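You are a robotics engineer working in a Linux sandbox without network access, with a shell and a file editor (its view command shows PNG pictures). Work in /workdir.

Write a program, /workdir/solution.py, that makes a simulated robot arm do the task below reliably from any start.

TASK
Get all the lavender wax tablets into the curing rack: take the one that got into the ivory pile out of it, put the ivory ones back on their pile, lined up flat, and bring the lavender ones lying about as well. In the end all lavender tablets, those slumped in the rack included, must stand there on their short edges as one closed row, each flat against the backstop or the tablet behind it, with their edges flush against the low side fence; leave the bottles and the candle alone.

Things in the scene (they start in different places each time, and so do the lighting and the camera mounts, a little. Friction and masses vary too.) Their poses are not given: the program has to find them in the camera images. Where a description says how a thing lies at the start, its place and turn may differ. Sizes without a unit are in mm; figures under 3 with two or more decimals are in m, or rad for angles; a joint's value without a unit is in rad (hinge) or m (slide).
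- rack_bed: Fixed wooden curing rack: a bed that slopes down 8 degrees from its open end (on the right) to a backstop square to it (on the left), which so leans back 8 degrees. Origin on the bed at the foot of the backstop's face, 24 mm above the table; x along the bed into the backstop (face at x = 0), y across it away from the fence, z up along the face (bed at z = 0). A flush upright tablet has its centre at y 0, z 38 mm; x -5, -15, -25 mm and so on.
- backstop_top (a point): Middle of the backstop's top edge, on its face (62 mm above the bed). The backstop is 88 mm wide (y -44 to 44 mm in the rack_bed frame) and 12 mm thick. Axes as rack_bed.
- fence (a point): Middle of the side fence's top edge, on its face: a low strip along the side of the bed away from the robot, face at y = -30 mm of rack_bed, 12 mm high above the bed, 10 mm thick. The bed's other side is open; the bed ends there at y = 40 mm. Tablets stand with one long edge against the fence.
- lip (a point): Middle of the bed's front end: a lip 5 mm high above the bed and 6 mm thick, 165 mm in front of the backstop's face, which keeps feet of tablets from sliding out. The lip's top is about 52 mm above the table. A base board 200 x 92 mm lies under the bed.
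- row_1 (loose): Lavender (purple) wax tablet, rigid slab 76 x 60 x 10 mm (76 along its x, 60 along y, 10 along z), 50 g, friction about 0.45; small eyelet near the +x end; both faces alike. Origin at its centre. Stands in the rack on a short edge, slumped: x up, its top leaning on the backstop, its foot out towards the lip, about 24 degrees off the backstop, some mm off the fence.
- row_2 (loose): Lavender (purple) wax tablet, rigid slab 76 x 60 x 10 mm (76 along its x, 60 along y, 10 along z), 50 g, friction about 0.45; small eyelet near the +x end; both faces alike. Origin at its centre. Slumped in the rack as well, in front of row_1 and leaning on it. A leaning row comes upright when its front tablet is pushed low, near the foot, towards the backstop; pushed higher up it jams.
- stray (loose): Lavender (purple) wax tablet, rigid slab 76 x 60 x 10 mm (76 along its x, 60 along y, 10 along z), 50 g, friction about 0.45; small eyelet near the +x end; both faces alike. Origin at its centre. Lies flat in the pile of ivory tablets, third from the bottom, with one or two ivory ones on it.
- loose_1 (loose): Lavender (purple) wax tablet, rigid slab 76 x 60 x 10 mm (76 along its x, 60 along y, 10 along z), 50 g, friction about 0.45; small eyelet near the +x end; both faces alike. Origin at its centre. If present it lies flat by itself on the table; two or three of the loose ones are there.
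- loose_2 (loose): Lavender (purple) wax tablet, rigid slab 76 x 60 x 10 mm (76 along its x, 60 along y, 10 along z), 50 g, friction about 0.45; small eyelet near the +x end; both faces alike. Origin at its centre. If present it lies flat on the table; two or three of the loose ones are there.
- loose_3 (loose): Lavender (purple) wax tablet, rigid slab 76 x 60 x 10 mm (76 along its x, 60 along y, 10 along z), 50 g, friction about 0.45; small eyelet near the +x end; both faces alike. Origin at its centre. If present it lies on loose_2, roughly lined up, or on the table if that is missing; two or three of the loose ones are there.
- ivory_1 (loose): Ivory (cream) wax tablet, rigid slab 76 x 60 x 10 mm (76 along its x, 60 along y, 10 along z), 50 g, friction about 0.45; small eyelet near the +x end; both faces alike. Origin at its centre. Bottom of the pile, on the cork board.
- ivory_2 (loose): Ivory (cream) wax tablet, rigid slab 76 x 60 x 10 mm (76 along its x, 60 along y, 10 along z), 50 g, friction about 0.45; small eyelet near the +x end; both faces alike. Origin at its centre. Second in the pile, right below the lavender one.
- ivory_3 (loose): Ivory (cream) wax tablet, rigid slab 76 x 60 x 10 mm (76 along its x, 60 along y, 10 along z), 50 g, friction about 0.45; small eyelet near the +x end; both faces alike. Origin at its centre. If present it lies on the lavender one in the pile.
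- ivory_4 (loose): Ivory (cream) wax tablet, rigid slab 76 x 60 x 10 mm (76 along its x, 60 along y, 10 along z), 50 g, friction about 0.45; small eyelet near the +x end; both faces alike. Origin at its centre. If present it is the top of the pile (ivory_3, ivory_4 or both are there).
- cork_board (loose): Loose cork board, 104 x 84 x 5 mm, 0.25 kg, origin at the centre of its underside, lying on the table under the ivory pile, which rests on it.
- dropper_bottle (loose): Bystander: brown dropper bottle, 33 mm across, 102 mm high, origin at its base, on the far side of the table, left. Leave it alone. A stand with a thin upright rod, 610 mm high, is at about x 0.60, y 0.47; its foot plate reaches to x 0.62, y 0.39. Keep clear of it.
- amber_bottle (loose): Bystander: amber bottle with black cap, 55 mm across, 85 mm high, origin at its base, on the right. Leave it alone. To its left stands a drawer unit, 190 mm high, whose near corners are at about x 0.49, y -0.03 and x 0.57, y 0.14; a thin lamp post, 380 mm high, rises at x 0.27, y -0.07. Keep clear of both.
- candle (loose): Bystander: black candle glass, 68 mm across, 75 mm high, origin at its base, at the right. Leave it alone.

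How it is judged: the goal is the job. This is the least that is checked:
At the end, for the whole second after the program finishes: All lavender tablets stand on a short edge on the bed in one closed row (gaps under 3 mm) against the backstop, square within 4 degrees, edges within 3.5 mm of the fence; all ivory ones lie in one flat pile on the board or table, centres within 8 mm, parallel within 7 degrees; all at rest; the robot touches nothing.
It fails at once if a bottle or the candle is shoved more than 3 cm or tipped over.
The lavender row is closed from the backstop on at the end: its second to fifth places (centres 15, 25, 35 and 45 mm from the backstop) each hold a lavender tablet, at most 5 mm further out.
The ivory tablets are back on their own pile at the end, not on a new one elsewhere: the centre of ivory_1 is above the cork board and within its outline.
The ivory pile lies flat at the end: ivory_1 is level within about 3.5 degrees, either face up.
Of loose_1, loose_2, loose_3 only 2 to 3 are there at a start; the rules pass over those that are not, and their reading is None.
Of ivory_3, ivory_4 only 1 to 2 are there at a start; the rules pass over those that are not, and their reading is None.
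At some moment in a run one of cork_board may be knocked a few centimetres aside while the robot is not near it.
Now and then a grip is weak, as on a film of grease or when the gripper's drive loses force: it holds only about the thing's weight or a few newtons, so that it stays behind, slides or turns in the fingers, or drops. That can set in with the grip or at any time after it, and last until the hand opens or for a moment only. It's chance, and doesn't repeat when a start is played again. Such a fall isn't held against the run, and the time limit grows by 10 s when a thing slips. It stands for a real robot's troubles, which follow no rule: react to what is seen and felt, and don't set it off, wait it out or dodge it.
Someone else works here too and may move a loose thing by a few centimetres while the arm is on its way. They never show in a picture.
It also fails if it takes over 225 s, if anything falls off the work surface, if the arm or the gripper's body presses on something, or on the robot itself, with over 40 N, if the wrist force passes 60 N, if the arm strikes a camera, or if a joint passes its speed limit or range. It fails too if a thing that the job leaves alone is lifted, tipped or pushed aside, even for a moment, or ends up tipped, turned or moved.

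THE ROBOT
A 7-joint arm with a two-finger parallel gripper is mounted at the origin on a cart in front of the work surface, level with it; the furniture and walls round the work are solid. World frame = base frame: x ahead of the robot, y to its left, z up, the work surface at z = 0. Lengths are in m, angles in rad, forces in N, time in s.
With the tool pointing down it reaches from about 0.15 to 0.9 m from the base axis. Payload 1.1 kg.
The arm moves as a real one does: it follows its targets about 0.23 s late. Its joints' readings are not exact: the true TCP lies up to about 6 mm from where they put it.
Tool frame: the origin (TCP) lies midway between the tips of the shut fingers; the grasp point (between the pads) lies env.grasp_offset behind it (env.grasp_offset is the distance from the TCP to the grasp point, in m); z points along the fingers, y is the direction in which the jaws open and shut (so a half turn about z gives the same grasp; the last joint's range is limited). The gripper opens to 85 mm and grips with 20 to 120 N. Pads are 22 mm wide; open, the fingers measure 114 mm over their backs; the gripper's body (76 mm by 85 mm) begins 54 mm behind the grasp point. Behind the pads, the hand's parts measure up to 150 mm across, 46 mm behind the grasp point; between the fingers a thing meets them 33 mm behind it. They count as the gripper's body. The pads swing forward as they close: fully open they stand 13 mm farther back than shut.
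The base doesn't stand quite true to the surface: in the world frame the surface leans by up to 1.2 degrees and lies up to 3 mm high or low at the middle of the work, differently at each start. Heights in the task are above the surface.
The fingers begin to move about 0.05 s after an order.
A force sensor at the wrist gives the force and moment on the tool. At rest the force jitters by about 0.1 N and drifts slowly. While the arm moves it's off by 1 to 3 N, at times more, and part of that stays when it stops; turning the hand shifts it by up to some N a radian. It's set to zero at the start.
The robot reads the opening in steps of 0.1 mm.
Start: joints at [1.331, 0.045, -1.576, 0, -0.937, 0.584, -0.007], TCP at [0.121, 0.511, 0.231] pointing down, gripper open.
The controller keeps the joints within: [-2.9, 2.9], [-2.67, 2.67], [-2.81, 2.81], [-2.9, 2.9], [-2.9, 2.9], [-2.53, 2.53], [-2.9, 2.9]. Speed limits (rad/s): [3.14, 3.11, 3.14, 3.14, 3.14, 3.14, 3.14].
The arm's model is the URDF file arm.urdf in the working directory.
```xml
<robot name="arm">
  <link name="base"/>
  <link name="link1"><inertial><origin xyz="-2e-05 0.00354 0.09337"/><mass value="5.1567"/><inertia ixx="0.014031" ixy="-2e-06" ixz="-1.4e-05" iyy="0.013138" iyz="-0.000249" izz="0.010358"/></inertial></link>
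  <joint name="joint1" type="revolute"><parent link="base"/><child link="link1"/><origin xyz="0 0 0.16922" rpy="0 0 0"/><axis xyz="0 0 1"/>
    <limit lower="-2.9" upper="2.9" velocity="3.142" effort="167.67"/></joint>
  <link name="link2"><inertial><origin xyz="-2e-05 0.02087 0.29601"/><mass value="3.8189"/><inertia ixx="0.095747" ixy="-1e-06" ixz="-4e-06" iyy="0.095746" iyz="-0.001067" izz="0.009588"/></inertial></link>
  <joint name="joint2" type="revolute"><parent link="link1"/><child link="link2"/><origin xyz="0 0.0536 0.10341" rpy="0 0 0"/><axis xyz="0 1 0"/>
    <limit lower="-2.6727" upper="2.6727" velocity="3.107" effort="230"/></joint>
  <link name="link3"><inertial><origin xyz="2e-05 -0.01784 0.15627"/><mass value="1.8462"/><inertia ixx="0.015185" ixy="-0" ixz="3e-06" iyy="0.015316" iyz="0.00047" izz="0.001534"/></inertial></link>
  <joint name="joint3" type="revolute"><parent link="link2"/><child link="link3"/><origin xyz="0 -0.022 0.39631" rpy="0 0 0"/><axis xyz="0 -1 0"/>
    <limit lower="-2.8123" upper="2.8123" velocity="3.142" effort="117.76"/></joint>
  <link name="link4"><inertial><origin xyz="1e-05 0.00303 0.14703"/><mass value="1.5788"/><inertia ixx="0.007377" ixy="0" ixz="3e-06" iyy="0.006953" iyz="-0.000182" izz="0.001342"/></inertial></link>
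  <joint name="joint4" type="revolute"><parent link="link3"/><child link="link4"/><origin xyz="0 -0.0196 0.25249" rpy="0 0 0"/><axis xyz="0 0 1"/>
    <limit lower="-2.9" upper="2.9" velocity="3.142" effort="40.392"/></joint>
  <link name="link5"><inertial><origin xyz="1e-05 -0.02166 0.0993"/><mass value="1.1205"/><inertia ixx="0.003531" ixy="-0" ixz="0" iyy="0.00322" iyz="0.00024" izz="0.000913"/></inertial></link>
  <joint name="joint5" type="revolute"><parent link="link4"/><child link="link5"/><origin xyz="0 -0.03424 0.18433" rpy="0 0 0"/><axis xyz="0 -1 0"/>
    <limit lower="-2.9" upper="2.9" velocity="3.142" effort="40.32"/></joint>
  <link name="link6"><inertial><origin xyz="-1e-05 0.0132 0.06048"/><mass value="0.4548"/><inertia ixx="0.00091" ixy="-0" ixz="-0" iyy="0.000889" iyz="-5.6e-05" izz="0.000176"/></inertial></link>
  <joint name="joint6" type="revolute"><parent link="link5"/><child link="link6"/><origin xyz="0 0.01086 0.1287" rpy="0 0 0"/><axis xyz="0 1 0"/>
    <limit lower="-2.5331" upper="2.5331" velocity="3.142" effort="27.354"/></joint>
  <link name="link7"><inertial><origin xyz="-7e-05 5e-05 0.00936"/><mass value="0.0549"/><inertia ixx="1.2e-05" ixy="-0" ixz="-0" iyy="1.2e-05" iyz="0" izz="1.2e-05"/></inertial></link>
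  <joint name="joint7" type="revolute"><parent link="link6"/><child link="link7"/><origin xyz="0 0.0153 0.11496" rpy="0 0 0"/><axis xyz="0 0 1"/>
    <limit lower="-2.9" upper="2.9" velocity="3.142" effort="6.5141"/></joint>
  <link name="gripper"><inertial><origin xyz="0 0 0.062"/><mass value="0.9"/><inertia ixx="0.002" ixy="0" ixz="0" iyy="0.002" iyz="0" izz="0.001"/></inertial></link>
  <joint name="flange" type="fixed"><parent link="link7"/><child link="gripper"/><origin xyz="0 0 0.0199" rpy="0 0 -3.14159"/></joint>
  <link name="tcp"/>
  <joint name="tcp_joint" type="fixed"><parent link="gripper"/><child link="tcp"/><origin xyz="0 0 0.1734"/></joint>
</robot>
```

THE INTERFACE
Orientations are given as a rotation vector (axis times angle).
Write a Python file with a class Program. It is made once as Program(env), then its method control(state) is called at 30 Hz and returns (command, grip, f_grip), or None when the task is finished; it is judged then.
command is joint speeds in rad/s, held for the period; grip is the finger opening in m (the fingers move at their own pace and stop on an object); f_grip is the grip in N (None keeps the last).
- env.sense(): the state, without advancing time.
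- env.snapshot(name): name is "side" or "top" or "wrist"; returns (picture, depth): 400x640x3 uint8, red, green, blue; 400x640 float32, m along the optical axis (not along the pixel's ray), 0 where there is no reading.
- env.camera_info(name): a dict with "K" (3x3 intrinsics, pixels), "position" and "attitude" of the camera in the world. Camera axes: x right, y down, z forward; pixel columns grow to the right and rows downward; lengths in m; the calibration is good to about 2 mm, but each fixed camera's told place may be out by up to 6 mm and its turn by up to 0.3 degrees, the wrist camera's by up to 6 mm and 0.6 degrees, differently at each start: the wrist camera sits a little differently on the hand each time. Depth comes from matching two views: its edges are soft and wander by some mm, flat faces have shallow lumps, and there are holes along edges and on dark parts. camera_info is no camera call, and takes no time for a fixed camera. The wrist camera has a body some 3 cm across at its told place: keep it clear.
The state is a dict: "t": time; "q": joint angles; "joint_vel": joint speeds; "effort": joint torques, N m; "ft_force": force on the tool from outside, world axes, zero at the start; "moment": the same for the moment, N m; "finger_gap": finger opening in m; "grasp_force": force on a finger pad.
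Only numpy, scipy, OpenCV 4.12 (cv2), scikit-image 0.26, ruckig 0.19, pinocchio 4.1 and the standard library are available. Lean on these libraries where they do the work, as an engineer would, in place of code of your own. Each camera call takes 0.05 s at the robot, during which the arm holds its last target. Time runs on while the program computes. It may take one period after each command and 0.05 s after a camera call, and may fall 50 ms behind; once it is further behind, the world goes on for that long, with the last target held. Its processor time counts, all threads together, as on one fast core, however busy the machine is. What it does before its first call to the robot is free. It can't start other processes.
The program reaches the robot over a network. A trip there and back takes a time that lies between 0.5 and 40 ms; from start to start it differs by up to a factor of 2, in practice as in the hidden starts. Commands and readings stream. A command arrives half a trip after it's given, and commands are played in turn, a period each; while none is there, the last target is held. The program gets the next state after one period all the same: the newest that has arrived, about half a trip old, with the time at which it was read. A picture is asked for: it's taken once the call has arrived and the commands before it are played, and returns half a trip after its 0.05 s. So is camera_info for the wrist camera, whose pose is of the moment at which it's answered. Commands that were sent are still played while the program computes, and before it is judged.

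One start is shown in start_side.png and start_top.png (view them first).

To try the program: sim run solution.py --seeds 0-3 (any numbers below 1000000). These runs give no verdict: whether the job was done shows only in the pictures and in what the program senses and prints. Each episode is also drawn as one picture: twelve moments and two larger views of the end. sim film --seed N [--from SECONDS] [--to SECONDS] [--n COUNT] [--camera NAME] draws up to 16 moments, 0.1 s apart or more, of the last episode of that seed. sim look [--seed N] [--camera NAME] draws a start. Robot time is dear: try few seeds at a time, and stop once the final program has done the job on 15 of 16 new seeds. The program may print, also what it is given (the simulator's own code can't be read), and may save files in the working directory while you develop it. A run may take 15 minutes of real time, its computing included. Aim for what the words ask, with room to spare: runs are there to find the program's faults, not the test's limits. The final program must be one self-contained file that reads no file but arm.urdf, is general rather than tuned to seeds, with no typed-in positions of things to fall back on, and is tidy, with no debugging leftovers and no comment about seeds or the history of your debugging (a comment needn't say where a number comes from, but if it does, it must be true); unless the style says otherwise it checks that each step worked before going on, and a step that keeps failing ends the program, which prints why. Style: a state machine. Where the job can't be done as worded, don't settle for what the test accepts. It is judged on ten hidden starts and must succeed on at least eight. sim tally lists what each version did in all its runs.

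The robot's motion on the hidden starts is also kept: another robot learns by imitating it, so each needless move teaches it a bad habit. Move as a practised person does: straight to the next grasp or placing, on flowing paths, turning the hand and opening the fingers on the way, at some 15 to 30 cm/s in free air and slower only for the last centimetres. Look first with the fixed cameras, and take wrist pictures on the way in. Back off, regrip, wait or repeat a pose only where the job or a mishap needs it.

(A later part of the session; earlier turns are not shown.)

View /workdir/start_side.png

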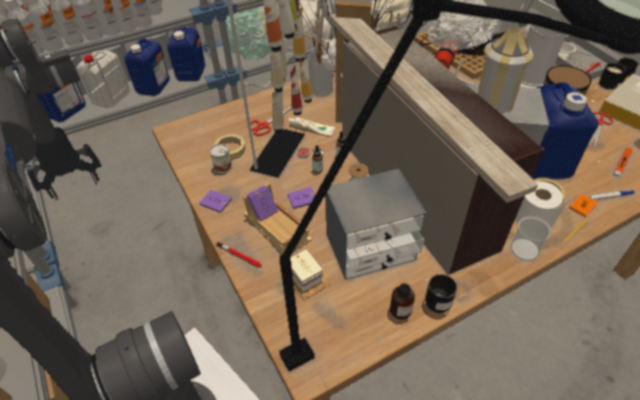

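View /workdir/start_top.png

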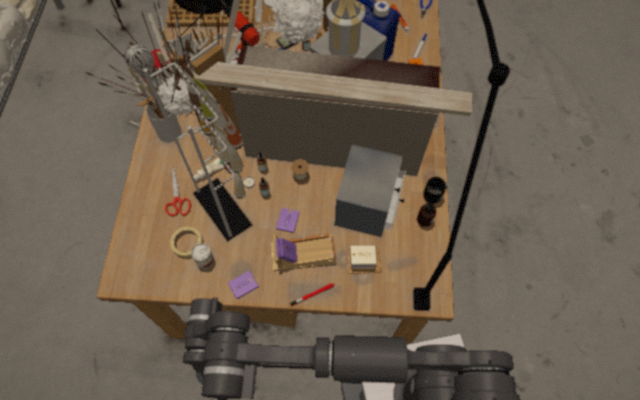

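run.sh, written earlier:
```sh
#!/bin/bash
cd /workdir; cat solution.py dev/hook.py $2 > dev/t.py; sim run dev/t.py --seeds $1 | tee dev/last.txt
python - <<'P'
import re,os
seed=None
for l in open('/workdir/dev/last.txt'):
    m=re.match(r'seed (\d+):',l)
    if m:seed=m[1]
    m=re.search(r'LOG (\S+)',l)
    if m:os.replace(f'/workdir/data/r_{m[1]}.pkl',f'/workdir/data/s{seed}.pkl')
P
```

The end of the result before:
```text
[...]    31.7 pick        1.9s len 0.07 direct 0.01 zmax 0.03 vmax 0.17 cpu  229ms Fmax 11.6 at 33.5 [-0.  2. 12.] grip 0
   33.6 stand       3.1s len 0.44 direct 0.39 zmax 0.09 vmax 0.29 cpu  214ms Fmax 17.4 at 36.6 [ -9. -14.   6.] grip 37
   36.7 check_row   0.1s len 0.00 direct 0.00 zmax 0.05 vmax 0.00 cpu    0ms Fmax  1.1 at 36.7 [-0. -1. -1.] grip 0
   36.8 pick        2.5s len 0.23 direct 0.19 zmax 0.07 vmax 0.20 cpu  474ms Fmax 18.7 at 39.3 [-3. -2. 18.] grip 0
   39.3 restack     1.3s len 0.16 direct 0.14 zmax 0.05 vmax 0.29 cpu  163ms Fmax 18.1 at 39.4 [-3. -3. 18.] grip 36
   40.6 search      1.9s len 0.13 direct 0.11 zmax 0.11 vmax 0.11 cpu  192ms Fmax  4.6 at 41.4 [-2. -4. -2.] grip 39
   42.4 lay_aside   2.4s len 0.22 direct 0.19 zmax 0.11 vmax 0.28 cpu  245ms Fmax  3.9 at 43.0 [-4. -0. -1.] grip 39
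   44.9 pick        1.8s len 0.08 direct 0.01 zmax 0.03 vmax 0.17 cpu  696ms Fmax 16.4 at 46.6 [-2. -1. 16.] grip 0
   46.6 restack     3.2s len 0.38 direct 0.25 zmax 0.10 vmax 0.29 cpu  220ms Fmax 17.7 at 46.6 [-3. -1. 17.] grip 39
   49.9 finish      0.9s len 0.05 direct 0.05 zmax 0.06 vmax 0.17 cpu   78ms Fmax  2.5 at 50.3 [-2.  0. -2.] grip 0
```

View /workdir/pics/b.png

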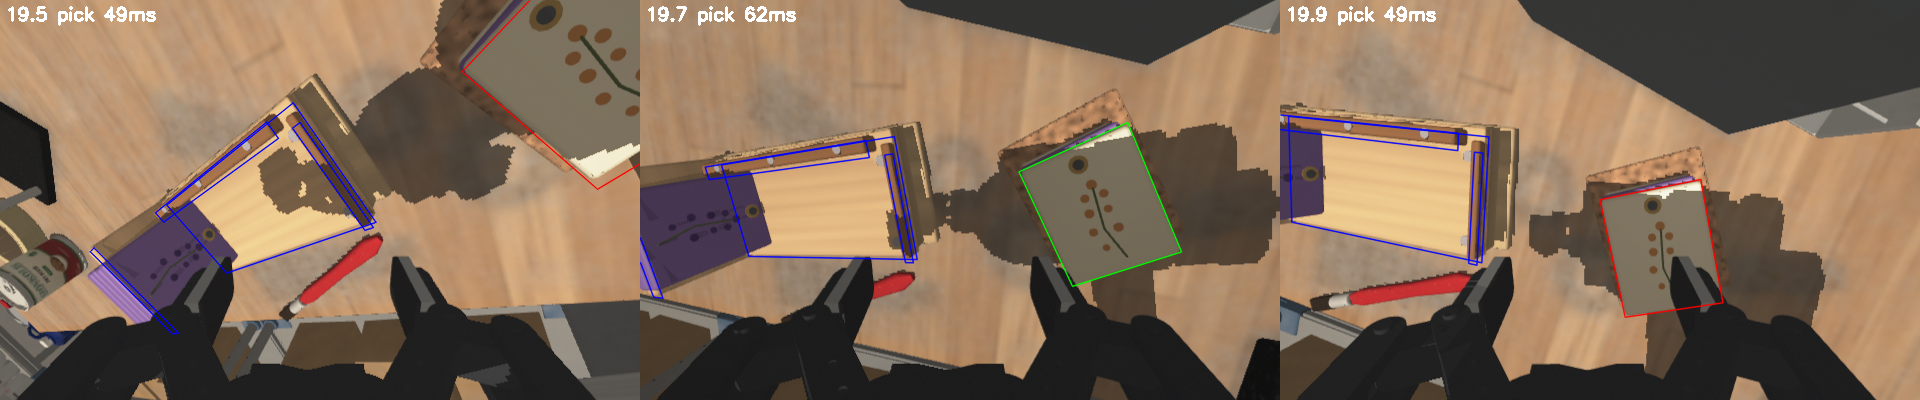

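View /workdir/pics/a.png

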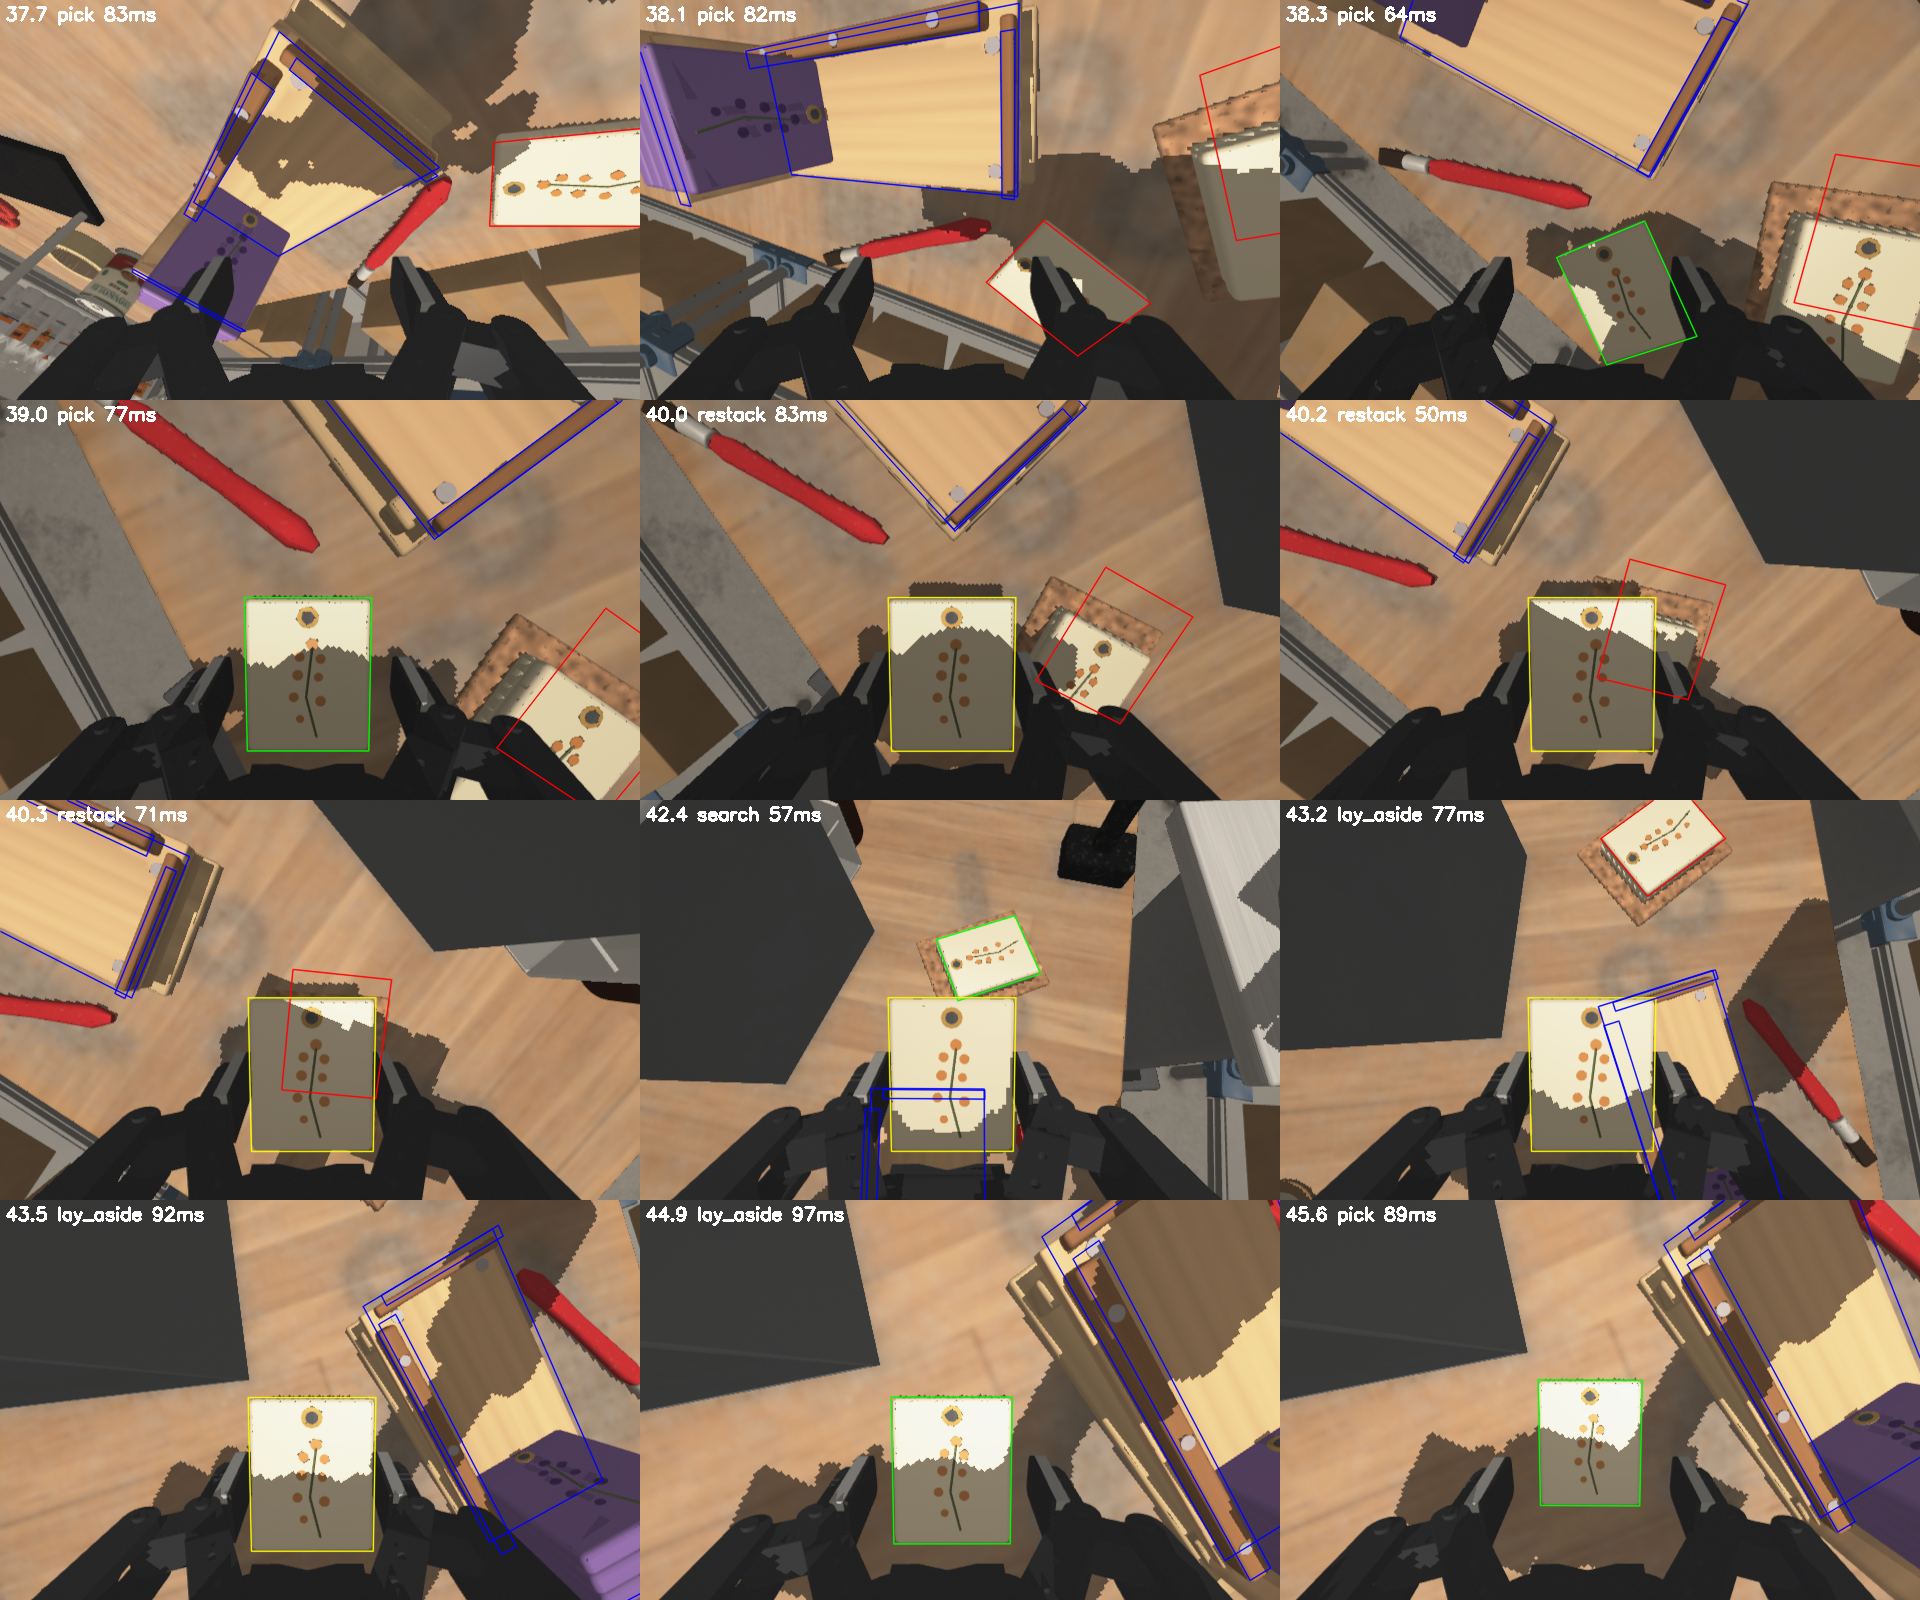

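```bash
cd /workdir && wc -l solution.py && sed -n 1,620p solution.py
```

```bash
cd /workdir && sed -n 620,1130p solution.py
```

```bash
cd /workdir && sed -n 1130,1480p solution.py
```

```bash
cd /workdir && sed -n '1480,$p' solution.py; cat dev/hook.py; cat dev/run.sh
```

```text
1753 solution.py
"""Rack the lavender wax tablets and restack the ivory ones.

A tablet is gripped across its width with the hand leaning over one end, so that the same grip
can stand it on its other end in the rack.  The face that lay on the table goes to the row: the
pads never reach past it.

Poses are 4x4 matrices in the table frame, which is the base frame levelled to the work surface.
A tablet's pose is that of its visible face: z out of the face, x along its length.
"""
from collections import Counter, deque
from dataclasses import dataclass
from functools import cached_property
from itertools import islice

import cv2
import numpy as np
import pinocchio as pin
from ruckig import InputParameter, Ruckig, Trajectory
from scipy.interpolate import BSpline
from scipy.ndimage import gaussian_filter1d, uniform_filter
from scipy.spatial import cKDTree

DT = 1 / 30
UP = np.array([0.0, 0.0, 1.0])

# Things
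LENGTH, WIDTH, THICK = 0.076, 0.060, 0.010
BOARD = 0.005                       # thickness of the cork board
BELOW_STRAY = 2                     # ivory tablets under the lavender one in the pile
ROW_AT_START = 2
RACK_HEIGHT, RACK_SLOPE = 0.024, np.radians(8)
RACK_PARTS = np.array([             # opposite corners in the rack frame
    [[-0.168, -0.040, -0.045], [0.000, 0.040, 0.000]],      # bed
    [[-0.156, -0.040, -0.010], [0.000, -0.030, 0.012]],     # fence
    [[-0.168, -0.030, -0.010], [-0.162, 0.040, 0.005]],     # lip
    [[0.000, -0.044, -0.020], [0.012, 0.044, 0.062]],       # backstop
])
RACK_BASE = np.array([[-0.172, -0.046, -0.060], [0.032, 0.046, -0.010]])
THIN_POSTS = [(0.60, 0.47, 0.61), (0.27, -0.07, 0.38)]      # keep-out x, y, height from the task
WORKSPACE = np.array([[0.20, -0.30], [0.85, 0.75]])

# Hand
OPEN, PAD_HALF_WIDTH = 0.085, 0.011
GRIP_FORCE = 36.0
PALM_ROW = 358                      # the palm hides wrist pictures from about this row down
SQUEEZE = 0.007                     # a grip reads up to this much narrower than what it holds
PAD_LIFT = 0.0018                   # the pads' lowest corner stays this far above a tablet's underside
RACK_LEANS = np.radians([45, 38, 52, 30, 23])       # hand leans for standing a tablet up, best first
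FLAT_LEANS = np.radians([0, 13, -13, 26, -26, 38, -38])     # and for laying it down flat again
PUSH_LEANS = np.radians([48, 55, 40])

# Motion
TCP_SPEED, ARRIVAL_SPEED, PUSH_SPEED, CREEP_SPEED = 0.28, 0.04, 0.028, 0.011
JOINT_SPEED = np.array([1.1, 1.1, 1.3, 1.6, 1.6, 1.6, 2.0])
MAX_COMMAND = 2.7
SERVO_LAG = 0.10                    # the part of the arm's lag that is fed forward
CONTACT_FORCE, DRAG_FORCE, BUMP_FORCE = 4.0, 7.0, 14.0
MIN_CLEARANCE = 0.002
MAX_TRIES = 6


# ---------------------------------------------------------------------------------- geometry

def pose(position=(0, 0, 0), rotvec=(0, 0, 0)):
    T = np.eye(4)
    T[:3, :3] = pin.exp3(np.array(rotvec, float))
    T[:3, 3] = position
    return T


def pose_from_axes(position, x, z):
    z = unit(z)
    x = unit(x - z * (x @ z))
    T = pose(position)
    T[:3, :3] = np.column_stack([x, np.cross(z, x), z])
    return T


def unit(v):
    return v / np.linalg.norm(v)


def inv(T):
    return np.linalg.inv(T)


def apply(T, points):
    return points @ T[:3, :3].T + T[:3, 3]


def shifted(T, offset):
    return pose(offset) @ T


def apart(A, B):
    """Distance and angle between two poses."""
    return np.linalg.norm(A[:3, 3] - B[:3, 3]), np.linalg.norm(pin.log3(A[:3, :3].T @ B[:3, :3]))


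def plan_distance(A, B):
    return np.linalg.norm(A[:2, 3] - B[:2, 3])


def is_level(face):
    return face[2, 2] > np.cos(np.radians(3.5))


def turned(face, angle):
    return face @ pose(rotvec=angle * UP)


def turned_like(face, other):
    """A tablet looks the same after a half turn: take the reading that is nearer to other."""
    return face if face[:3, 0] @ other[:3, 0] >= 0 else turned(face, np.pi)


def nearest_box(points, corners):
    """Signed distance to the nearest of some boxes, the outward direction there, and which box it is.

    points is (N, boxes or 1, 3), each in the frame in which that box is parallel to the axes.
    """
    offset = points - corners.mean(1)
    excess = np.abs(offset) - (corners[:, 1] - corners[:, 0]) / 2
    outside = np.maximum(excess, 0)
    gap = np.sqrt(np.einsum("nba,nba->nb", outside, outside))
    deepest = np.maximum(np.maximum(excess[..., 0], excess[..., 1]), excess[..., 2])
    distance = gap + np.minimum(deepest, 0)
    which = distance.argmin(1)
    nearest = np.arange(len(points)), which
    gap = gap[nearest][:, None]
    direction = np.where(gap > 0, outside[nearest] / np.maximum(gap, 1e-9), excess[nearest] == deepest[nearest][:, None])
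    return distance[nearest], direction * np.sign(offset[nearest]), which


def thinned(points, most):
    return points[::len(points) // most + 1]


def fit_plane(points):
    centre = points.mean(0)
    return centre, np.linalg.eigh(np.cov((points - centre).T))[1][:, 0]


def dominant_plane(points, tolerance):
    """Centre and normal of the plane that holds most of the points."""
    rng = np.random.default_rng(0)
    points = thinned(points, 1000).astype(float)
    a, b, c = points[rng.integers(len(points), size=(3, 40))]
    normals = np.cross(b - a, c - a)
    size = np.linalg.norm(normals, axis=1)
    normals /= np.maximum(size, 1e-12)[:, None]
    near = (np.abs(points @ normals.T - (a * normals).sum(1)) < tolerance) & (size > 1e-9)
    inliers = near[:, near.sum(0).argmax()]
    for _ in range(3):
        centre, normal = fit_plane(points[inliers])
        inliers = np.abs((points - centre) @ normal) < tolerance
    return centre, normal


# -------------------------------------------------------------------------------------- hand

def pad_setback(gap):
    """How far the pad tips stand behind the TCP: they swing back as the hand opens."""
    return np.interp(gap, [0, 0.03, 0.045, 0.06, 0.072, 0.085], [0, 0.0008, 0.0026, 0.0054, 0.0086, 0.013])


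def hand_on_face(lean, layers, width):
    """TCP in the face frame for a grip on the top layers, the hand leaning back over the -x end."""
    along = np.array([np.sin(lean), 0, -np.cos(lean)])
    across = np.array([np.cos(lean), 0, np.sin(lean)])
    side = np.copysign(PAD_HALF_WIDTH, lean)
    corner = np.array([-side * max(0.0, 1 - abs(lean) / (np.pi / 4)), 0, PAD_LIFT - layers * THICK])
    return pose_from_axes(corner + side * across + pad_setback(width - 0.002) * along, across, along)


def hand_in_rack(lean, gap, x, y, z):
    """TCP in the rack frame with the pads' foremost corner at x and their lowest corner at z."""
    along = np.array([np.cos(lean), 0, -np.sin(lean)])
    across = np.array([-np.sin(lean), 0, -np.cos(lean)])
    tip = np.array([x - PAD_HALF_WIDTH * np.sin(lean), y, z + PAD_HALF_WIDTH * np.cos(lean)])
    return pose_from_axes(tip + pad_setback(gap) * along, across, along)


def way_back(tcp, normal=UP):
    """The direction from which the hand comes to a face: between its own axis and the face's normal."""
    return unit(0.7 * normal - tcp[:3, 2])


def near_hand(points):
    """Which points (tool frame) may belong to the hand or to what it holds."""
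    x, y, z = np.abs(points[:, 0]), np.abs(points[:, 1]), points[:, 2]
    return ((x < 0.045) & (y < 0.085) & (z < 0.005)) | (np.linalg.norm(points, axis=1) < 0.065)


def hand_balls(gap, load=None):
    """Balls (x, y, z, radius) in the tool frame that cover the hand, its camera and its load."""
    back, half = pad_setback(gap), gap / 2
    balls = [(0, 0, -0.115, 0.044), (0, 0, -0.150, 0.044), (0.082, 0.004, -0.142, 0.023),
             (0.055, 0, -0.155, 0.022)]
    for s in (-1, 1):
        balls += [(x, s * (half + 0.006), -z - back, 0.007) for x in (-0.005, 0.005) for z in (0.006, 0.02)]
        balls += [(0, s * (half + 0.008), -0.035 - back, 0.012), (0, s * (half + 0.018), -0.056 - back, 0.017),
                  (0, s * (half / 2 + 0.038), -0.075 - back, 0.017), (0, s * 0.056, -0.094 - back, 0.017),
                  (0, s * (half / 2 + 0.008), -0.068 - back, 0.017),
                  (-0.019, s * 0.023, -0.092, 0.021), (0.019, s * 0.023, -0.092, 0.021)]
    if load is not None:
        reach_x, reach_y = (LENGTH + WIDTH - load.width) / 2 - 0.005, load.width / 2 - 0.005
        grid = [(x, y, (0.5 - load.layers) * THICK) for x in (-reach_x, 0, reach_x) for y in (-reach_y, 0, reach_y)]
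        balls += [(*p, 0.006) for p in apply(load.face, np.array(grid))]
    return np.array(balls)


# ---------------------------------------------------------------------------------- planning

class Obstacles:
    """Distances to the table, to a cloud of points with margins and to posed boxes."""
    REACH, FLOOR = 0.11, -0.006

    def __init__(self, cloud, boxes):
        self.tree, self.margins = cKDTree(cloud[:, :3], balanced_tree=False), cloud[:, 3]
        self.to_box = np.array([inv(T) for T, _ in boxes])
        self.corners = np.array([corners for _, corners in boxes])

    def distance(self, points):
        """Distance to the nearest obstacle, and the direction in which it grows."""
        distance, direction = points[:, 2] - self.FLOOR, np.tile(UP, (len(points), 1))
        gap, index = self.tree.query(points, eps=0.05, distance_upper_bound=self.REACH)
        near = np.flatnonzero(np.isfinite(gap))
        near = near[gap[near] - self.margins[index[near]] < distance[near]]
        distance[near] = gap[near] - self.margins[index[near]]
        direction[near] = (points[near] - self.tree.data[index[near]]) / np.maximum(gap[near, None], 1e-9)
        low = np.flatnonzero(points[:, 2] < 0.2)
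        if len(low):
            local = (self.to_box[:, :3, :3] @ points[low].T).transpose(2, 0, 1) + self.to_box[:, :3, 3]
            gap, outward, which = nearest_box(local, self.corners)
            outward = np.einsum("nji,nj->ni", self.to_box[which, :3, :3], outward)
            outward[gap < 0] = UP
            nearer = gap < distance[low]
            distance[low[nearer]], direction[low[nearer]] = gap[nearer], outward[nearer]
        return distance, direction

    def clearance(self, tcp, hand):
        """Clearance of each of a hand's balls."""
        return self.distance(apply(tcp, hand[:, :3]))[0] - hand[:, 3]


class Arm:
    """Kinematics, and postures and paths that keep a model of balls clear of the obstacles."""
    AXES = np.array([[0, 0, 1], [0, 1, 0], [0, -1, 0], [0, 0, 1], [0, -1, 0], [0, 1, 0], [0, 0, 1]], float)
    LOWER = np.array([-0.2, -1.0, -2.6, -2.2, -2.0, -1.2, -2.8])
    UPPER = np.array([2.2, 1.4, -0.5, 2.2, 0.6, 1.7, 2.8])
    REST = np.array([0.5, 0.0, -1.9, 0.0, -0.9, 0.4, 0.0])
    REST_PULL = np.array([0, 0.02, 0.02, 0.05, 0.05, 0.05, 0])
    LINK_BALLS = np.array(          # joint index, centre in that joint's frame, radius
        [(1, 0, 0.02, z, 0.06) for z in (0.2, 0.3)] + [(2, 0, y, 0, 0.06) for y in (-0.01, 0.04)]
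        + [(2, 0, -0.02, z, 0.048) for z in (0.08, 0.135, 0.19, 0.245)]
        + [(3, 0, 0, z, 0.04) for z in (0.04, 0.085, 0.13)]
        + [(4, 0, y, 0, 0.045) for y in (-0.015, 0.03, 0.075)] + [(4, 0, -0.02, 0.065, 0.04)]
        + [(5, 0, y, 0, 0.043) for y in (-0.075, -0.03, 0.015, 0.045)]
        + [(5, 0, 0.015, z, 0.042) for z in (0.05, 0.1)])
    WRIST_BALLS = np.array([(0, 0, -z, 0.04) for z in (0.21, 0.26, 0.308)])       # tool frame
    COLUMN_RADIUS, COLUMN_HEIGHT = 0.11, 0.40       # the robot's own base and shoulder

    def __init__(self):
        self.model = pin.buildModelFromUrdf("arm.urdf")
        self.data = self.model.createData()
        self.tool = self.model.frames[self.model.getFrameId("tcp")].placement.homogeneous
        self.base = np.eye(4)

    def frames(self, qs):
        """Poses of the seven joints and the TCP for each row of qs."""
        out = np.empty((len(qs), 8, 4, 4))
        for row, q in zip(out, qs):
            pin.forwardKinematics(self.model, self.data, q)
            placements = self.data.oMi
            for j in range(7):
                row[j] = placements[j + 1].homogeneous
        out[:, 7] = out[:, 6] @ self.tool
        return self.base @ out

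    def tcp(self, q):
        return self.frames([q])[0, 7]

    def jacobians(self, frames, points):
        """Linear and angular Jacobians (N, 7, 3) of one point per row of frames."""
        axes = np.einsum("njab,jb->nja", frames[:, :7, :3, :3], self.AXES)
        return np.cross(axes, points[:, None] - frames[:, :7, :3, 3]), axes

    def balls(self, frames, hand):
        """Centres (N, balls, 3), radii and joint indices of the whole robot's balls."""
        balls = np.vstack([self.LINK_BALLS, np.column_stack([np.full(len(hand), 7), hand])])
        links = balls[:, 0].astype(int)
        local = np.column_stack([balls[:, 1:4], np.ones(len(balls))])
        return np.einsum("nsab,sb->nsa", frames[:, links, :3], local), balls[:, 4], links

    def clearances(self, frames, obstacles, hand, wanted=-np.inf):
        """Clearance (N, balls); for balls with less than wanted, their indices and its gradient."""
        centres, radii, links = self.balls(frames, hand)
        distance, direction = obstacles.distance(centres.reshape(-1, 3))
        distance, direction = distance.reshape(centres.shape[:2]), direction.reshape(centres.shape)
        radial = centres - UP * np.minimum(centres[..., 2:], self.COLUMN_HEIGHT)
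        gap = np.linalg.norm(radial, axis=-1)
        own = (gap - self.COLUMN_RADIUS < distance) & (links >= 4)
        distance[own], direction[own] = gap[own] - self.COLUMN_RADIUS, radial[own] / gap[own, None]
        clearance = distance - radii
        row, ball = np.nonzero(clearance < wanted)
        linear, _ = self.jacobians(frames[row], centres[row, ball])
        gradient = np.einsum("nja,na->nj", linear, direction[row, ball]) * (np.arange(7) <= links[ball, None])
        return clearance, (row, ball), gradient

    def pose_error(self, frames, goal):
        tcp = frames[0, 7]
        linear, angular = self.jacobians(frames, tcp[None, :3, 3])
        error = np.r_[goal[:3, 3] - tcp[:3, 3], 0.3 * pin.log3(goal[:3, :3] @ tcp[:3, :3].T)]
        return np.vstack([linear[0].T, 0.3 * angular[0].T]), error

    def nearby(self, q, goal):
        """The posture next to q that puts the TCP at goal."""
        for _ in range(8):
            J, error = self.pose_error(self.frames([q]), goal)
            if np.abs(error).max() < 2e-5:
                break
            q = q + J.T @ np.linalg.solve(J @ J.T + 1e-6 * np.eye(6), error)
        return q

    def posture(self, goal, obstacles):
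        """A relaxed posture for the TCP pose goal and the links' clearance in it, or None."""
        if obstacles.clearance(goal, self.WRIST_BALLS).min() < 0.006:
            return None
        wrist = goal[:3, 3] - 0.3 * goal[:3, 2]
        q = self.REST.copy()
        q[0] = max(np.arctan2(wrist[1], wrist[0]), 0) + 0.3     # come in from the side away from the lamp
        seen = self.tcp(q)[:3, :3].T @ goal[:3, :3]
        roll = np.arctan2(seen[1, 0] - seen[0, 1], seen[0, 0] + seen[1, 1])
< truncated lines 336-347 >
..., obstacles, no_hand, wanted)
            beyond = np.clip(q, self.LOWER + 0.08, self.UPPER - 0.08) - q
            stiffness = np.where(clearance[index] < 0.015, 5.0, 2.0)
            A = np.vstack([30 * J, stiffness[:, None] * gradient, np.diag(self.REST_PULL),
                           np.diag(2.0 * (beyond != 0)), 0.08 * np.eye(7)])
            b = np.r_[30 * error, stiffness * (wanted - clearance[index]), self.REST_PULL * (self.REST - q),
                      2 * beyond, np.zeros(7)]
            step = np.linalg.solve(A.T @ A, A.T @ b)
            q = q + step * min(1, 0.4 / np.abs(step).max())
            if np.abs(step).max() < 0.01:
                break
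        q = self.nearby(q, goal)
        frames = self.frames([q])
        clearance = self.clearances(frames, obstacles, no_hand)[0].min()
        if apart(frames[0, 7], goal)[0] < 1e-3 and self.within_limits(q) and clearance > 0.006:
            return q, clearance
        return None

    def within_limits(self, qs):
        return bool(np.all((qs > self.LOWER - 0.05) & (qs < self.UPPER + 0.05)))

    @staticmethod
    def spline_basis(points, samples):
        degree = min(3, points - 1)
        knots = np.r_[np.zeros(degree), np.linspace(0, 1, points - degree + 1), np.ones(degree)]
        return BSpline.design_matrix(np.linspace(0, 1, samples), knots, degree).toarray()

    def spline(self, points):
        return self.spline_basis(len(points), 60) @ np.array(points)

    def path(self, head, tail, obstacles, hand):
        """A short, smooth, clear joint path that begins along head and ends along tail, or None."""
        count = 4
        free = slice(len(head), len(head) + count)
        share = np.linspace(0, 1, count + 2)[1:-1, None]
        straight = head[-1] + share * (tail[0] - head[-1])
        basis = self.spline_basis(len(head) + count + len(tail), 160)
        checked = np.flatnonzero(basis[:, free].sum(1) > 0.02)[::2]
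        # Near its ends the path may come as close to things as head and tail do by themselves.
        leaving = basis[checked] @ np.vstack([head, [head[-1]] * (count + len(tail))])
        arriving = basis[checked] @ np.vstack([[tail[0]] * (count + len(head)), tail])
        first_half = (checked < checked.mean())[:, None]
        needed = self.clearances(self.frames(np.where(first_half, leaving, arriving)), obstacles, hand)[0]
        needed = np.minimum(0.004, needed - 0.002)
        for rise, margin in ((0.03, 0.028), (0.10, 0.035), (0.18, 0.022)):
            lifted = [self.nearby(q, shifted(self.tcp(q), rise * UP)) for q in straight]
            path = basis @ self.relax(np.vstack([head, lifted, tail]), free, obstacles, hand, margin)
            if self.within_limits(path) and np.all(self.clearances(self.frames(path[checked]), obstacles, hand)[0] > needed):
                return path
        return None

    def relax(self, points, free, obstacles, hand, margin):
        """Move a spline's free control points towards a quick path with the given margin."""
        samples = 26
        basis = self.spline_basis(len(points), samples)
        weights = basis[:, free]
        wanted = (margin * np.minimum(1, 1.3 * weights.sum(1)) - 0.02 * (weights.sum(1) < 0.05))[:, None]
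        identity = np.eye(samples)
        smooth = np.vstack([np.diff(identity, 1, axis=0), 1.5 * np.diff(identity, 2, axis=0)])
        joint_rows = np.kron(smooth @ weights, np.diag(1 / JOINT_SPEED))
        for iteration in range(9):
            qs = basis @ points
            frames = self.frames(qs)
            tcp = frames[:, 7, :3, 3]
            linear, _ = self.jacobians(frames, tcp)
            moves = np.einsum("nk,nja->nakj", weights, linear).reshape(samples, -1)
            clearance, (row, ball), gradient = self.clearances(frames, obstacles, hand, wanted)
            stiffness = np.where(clearance[row, ball] < 0.008, 12.0, 6.0)
            push = (weights[row, :, None] * gradient[:, None]).reshape(len(row), joint_rows.shape[1])
            A = np.vstack([joint_rows, (smooth @ moves).reshape(-1, joint_rows.shape[1]) / TCP_SPEED,
                           stiffness[:, None] * push])
            b = np.r_[-(smooth @ qs / JOINT_SPEED).ravel(), -(smooth @ tcp).ravel() / TCP_SPEED,
                      stiffness * (wanted[row, 0] - clearance[row, ball])]
            damping = 0.03 * 1.6 ** iteration
            step = np.linalg.solve(A.T @ A + damping * np.eye(A.shape[1]), A.T @ b).reshape(-1, 7)
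            points[free] = np.clip(points[free] + step * min(1, 0.3 / np.abs(step).max()), self.LOWER, self.UPPER)
            if np.abs(step).max() < 0.005:
                break
        return points

    def timed(self, path, slow):
        """One posture per period along path, and the TCP's distance to go at each.

        slow lists (distance, speed): the last stretch of that length goes no faster.
        """
        tcp = self.frames(path)[:, 7, :3, 3]
        steps = np.linalg.norm(np.diff(tcp, axis=0), axis=1)
        gone = np.r_[0, np.cumsum(steps)]
        to_go = gone[-1] - gone
        speed = np.minimum(TCP_SPEED, 0.08 + 7 * gone[1:])
        for distance, limit in slow:
            speed = np.minimum(speed, limit + 5 * np.maximum(0, to_go[1:] - distance))
        heading = np.diff(tcp, axis=0) / np.maximum(steps, 1e-9)[:, None]
        bend = np.linalg.norm(np.gradient(heading, axis=0), axis=1)
        durations = np.max([steps / speed, (np.abs(np.diff(path, axis=0)) / JOINT_SPEED).max(1),
                            np.sqrt(steps * bend / 1.2)], axis=0)
        durations = np.maximum(gaussian_filter1d(durations, 2, mode="nearest"), steps / speed) + 1e-6
        clock = np.r_[0, np.cumsum(durations)]
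        request, profile = InputParameter(1), Trajectory(1)
        request.target_position = [clock[-1]]
        request.max_velocity, request.max_acceleration, request.max_jerk = [1.0], [4.5], [35.0]
        Ruckig(1).calculate(request, profile)
        ticks = [profile.at_time(min(t, profile.duration))[0][0] for t in np.arange(DT, profile.duration + DT, DT)]
        return np.column_stack([np.interp(ticks, clock, q) for q in path.T]), np.interp(ticks, clock, to_go)


# -------------------------------------------------------------------------------- perception

class View:
    """A colour picture with a 3-D point for each pixel."""
    rays_by_lens = {}

    def __init__(self, picture, depth, K, camera, tcp):
        lens = K.tobytes()
        if lens not in self.rays_by_lens:
            v, u = np.indices(depth.shape)
            self.rays_by_lens[lens] = (np.dstack([u, v, np.ones_like(u)]) @ np.linalg.inv(K).T).astype(np.float32)
        self.rays, self.K, self.camera, self.tcp, self.depth = self.rays_by_lens[lens], K, camera, tcp, depth
        self.points = cv2.transform(self.rays * depth[..., None], camera[:3])
        self.valid = depth > 0
        red, green, blue = (channel.astype(np.float32) for channel in cv2.split(picture))
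        self.lavender = (blue > 1.1 * green + 2) & (red > 1.04 * green) & (blue > 0.7 * red)
        self.pale = (green > 0.84 * red) & (green > 70) & ~self.lavender
        self.maybe_ivory = (green > 0.74 * red) & (green > 55) & ~self.lavender     # in shadow it looks like wood
        self.table = np.zeros(3)

    def sample(self, stride, mask=True):
        return self.points[::stride, ::stride][(self.valid & mask)[::stride, ::stride]].astype(float)

    def level(self):
        """Fit the table as this view sees it, so that heights are free of the camera's error."""
        points = self.sample(6)
        points = points[in_workspace(points)]
        for tolerance in (0.012, 0.005, 0.003):
            near = points[np.abs(self.height(points)) < tolerance]
            if len(near) < 150:
                return
            self.table = np.linalg.lstsq(np.column_stack([near[:, :2], np.ones(len(near))]), near[:, 2], rcond=None)[0]

    @cached_property
    def depth_range(self):
        """The least and the greatest depth round each pixel."""
        depth = np.where(self.valid, self.depth, cv2.dilate(self.depth, np.ones((3, 3), np.uint8)))
        return cv2.erode(depth, np.ones((5, 5), np.uint8)), cv2.dilate(depth, np.ones((5, 5), np.uint8))

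    def smooth(self, step):
        """Pixels away from the edges, where depth is smeared."""
        return self.depth_range[1] - self.depth_range[0] < step

    def height(self, points):
        return points[..., 2] - points[..., 0] * self.table[0] - points[..., 1] * self.table[1] - self.table[2]

    def on_plane(self, u, v, plane):
        """Where the rays of some pixels meet a plane, in that plane's x and y."""
        camera = inv(plane) @ self.camera
        rays = self.rays[v, u] @ camera[:3, :3].T
        return (camera[:2, 3] - rays[:, :2] * (camera[2, 3] / rays[:, 2:])).astype(np.float32)


def in_workspace(points):
    x, y = points[..., 0], points[..., 1]
    return (x > WORKSPACE[0, 0]) & (x < WORKSPACE[1, 0]) & (y > WORKSPACE[0, 1]) & (y < WORKSPACE[1, 1])


def patches(mask, least):
    """The connected patches of a mask with at least so many pixels: (window, mask in the window)."""
    count, labels, stats, _ = cv2.connectedComponentsWithStats(mask.astype(np.uint8), connectivity=4)
    for label in np.flatnonzero(stats[1:, 4] >= least) + 1:
        u, v, w, h, _ = stats[label]
        window = np.s_[v:v + h, u:u + w]
        yield window, labels[window] == label


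def bounding_face(xy, plane):
    """The smallest rectangle round points of a plane: its pose, length and width."""
    centre, (a, b), angle = cv2.minAreaRect(xy * 1000)
    turn = np.radians(angle if a >= b else angle + 90)
    return plane @ pose([centre[0] / 1000, centre[1] / 1000, 0], turn * UP), max(a, b) / 1000, min(a, b) / 1000


def flat_outlines(view, mask):
    """(plane, columns, rows) of the outlines of the flat, filled areas within a mask."""
    kernel = np.ones((3, 3), np.uint8)
    for window, patch in patches(mask, 700):
        points, rest = view.points[window], patch & view.valid[window]
        for _ in range(4):
            if rest.sum() < 600:
                break
            centre, normal = dominant_plane(points[rest], 0.0012)
            plane = pose_from_axes(centre, view.camera[:3, 0] + 0.1 * view.camera[:3, 1],
                                   normal * np.sign(normal @ (view.camera[:3, 3] - centre)))
            flat = rest & (np.abs(points @ normal.astype(np.float32) - centre @ normal) < 0.0018)
            rest = rest & ~flat
            flat = cv2.morphologyEx(np.pad(flat, 3).astype(np.uint8), cv2.MORPH_CLOSE, kernel)
            flat = cv2.morphologyEx(flat, cv2.MORPH_OPEN, kernel, iterations=2)
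            for outline in cv2.findContours(flat, cv2.RETR_EXTERNAL, cv2.CHAIN_APPROX_SIMPLE)[0]:
                area = cv2.contourArea(outline)
                if area > 600 and np.sum(cv2.drawContours(np.zeros_like(flat), [outline], 0, 1, -1) & flat) > 0.7 * area:
                    yield plane, *(outline[:, 0] + [window[1].start - 3, window[0].start - 3]).T


def whole_faces(view, mask):
    """Poses of the tablet faces within a mask that a wrist view shows in full, or but for a strip behind the palm."""
    rows, columns = mask.shape
    for plane, u, v in flat_outlines(view, mask):
        if min(u.min(), v.min()) < 2 or u.max() > columns - 3 or v.max() > rows - 3:
            continue
        xy = view.on_plane(u, v, plane)
        face, length, width = bounding_face(xy, plane)
        missing = np.array([LENGTH - length, WIDTH - width])
        down = view.camera[:3, 1] @ face[:3, :2]
        axis = np.abs(down).argmax()
        if v.max() > PALM_ROW and 0 < missing[axis] < 0.013 and abs(u.mean() - columns / 2) < 50:
            face[:3, 3] += face[:3, axis] * np.sign(down[axis]) * missing[axis] / 2
            missing[axis] = 0
        if cv2.contourArea(xy) > 0.84 * length * width and np.all((missing > -0.004) & (missing < 0.005)):
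            yield face


def refit_by_end(view, face, width):
    """Correct a level ivory face from its +x edge alone, width long, which shows past the load; None if it does not."""
    reach = (LENGTH + WIDTH - width) / 2
    v, u = np.nonzero(view.maybe_ivory & view.valid & (cv2.inRange(view.points, face[:3, 3] - 0.07, face[:3, 3] + 0.07) > 0))
    x, y, z = apply(inv(face), view.points[v, u]).T
    near = (np.abs(x - reach + 0.005) < 0.02) & (np.abs(y) < width / 2 + 0.015) & (np.abs(z) < 0.005)
    if near.sum() < 400:
        return None
    face = face @ pose(np.median(z[near]) * UP)
    near &= np.abs(z - np.median(z[near])) < 0.0015
    x, y = view.on_plane(u[near], v[near], face).T
    lanes = np.linspace(y.min() + 0.006, y.max() - 0.006, 9)
    slope, offset = np.polyfit(lanes, [x[np.abs(y - lane) < 0.003].max(initial=0) for lane in lanes], 1)
    edge = pose([offset, 0, 0], -np.arctan(slope) * UP)
    x, y, _ = apply(inv(edge), np.column_stack([x, y, 0 * x])).T
    y = y[(x > -0.008) & (x < -0.002)]
    if len(y) < 200 or x.max() > 0.002 or abs(np.ptp(y) - width) > 0.004:
        return None
    return face @ edge @ pose([-reach, (y.min() + y.max()) / 2, 0])


def rough_faces(view, mask):
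    """Level faces for the tablet-sized patches of a mask, and how far each is off a tablet's size."""
    for window, patch in patches(mask, 60):
        points = view.points[window][patch & view.valid[window]]
        if len(points) < 40:
            continue
        plane = pose([0, 0, np.percentile(points[:, 2], 60)])
        v, u = np.nonzero(patch)
        xy = view.on_plane(u + window[1].start, v + window[0].start, plane)
        face, length, width = bounding_face(xy, plane)
        if length > 0.045 and width > 0.022 and length < 0.16:
            yield face, max(abs(length - LENGTH), abs(width - WIDTH))


def mount_error(points):
    """The wrist camera's offset from its told place, from its points on the open hand (tool frame)."""
    offset = np.zeros(3)
    for band in (0.008, 0.004, 0.002, 0.002):
        x, y, z = (points - offset).T
        pads = (np.abs(x) < 0.006) & (np.abs(z + 0.034) < 0.01)
        offset[1] += np.mean([np.median(y[pads & (np.abs(y - face) < band)]) for face in (-OPEN / 2, OPEN / 2)])
        x, y, z = (points - offset).T
        flanks = (np.abs(np.abs(y) - 0.047) < 0.0027) & (np.abs(z + 0.034) < 0.01) & (x > 0)
        offset[0] += np.percentile(x[flanks], 80) - PAD_HALF_WIDTH - 0.0003
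        x, y, z = (points - offset).T
        off_knuckle = z + 0.067 + 0.33 * (np.abs(y) - 0.058)        # from the knuckles' sloping faces
        knuckles = (np.abs(np.abs(y) - 0.058) < 0.004) & (np.abs(x) < 0.004) & (np.abs(off_knuckle) < 2 * band)
        offset[2] += np.median(off_knuckle[knuckles])
    return offset


def fit_rack(points, rack, tolerances, upright=False):
    """Refine the rack's pose; what the points leave open stays as it was."""
    _, y, z = apply(inv(rack), points).T
    bed = (np.abs(y) < 0.02) & (z < 0.01)
```

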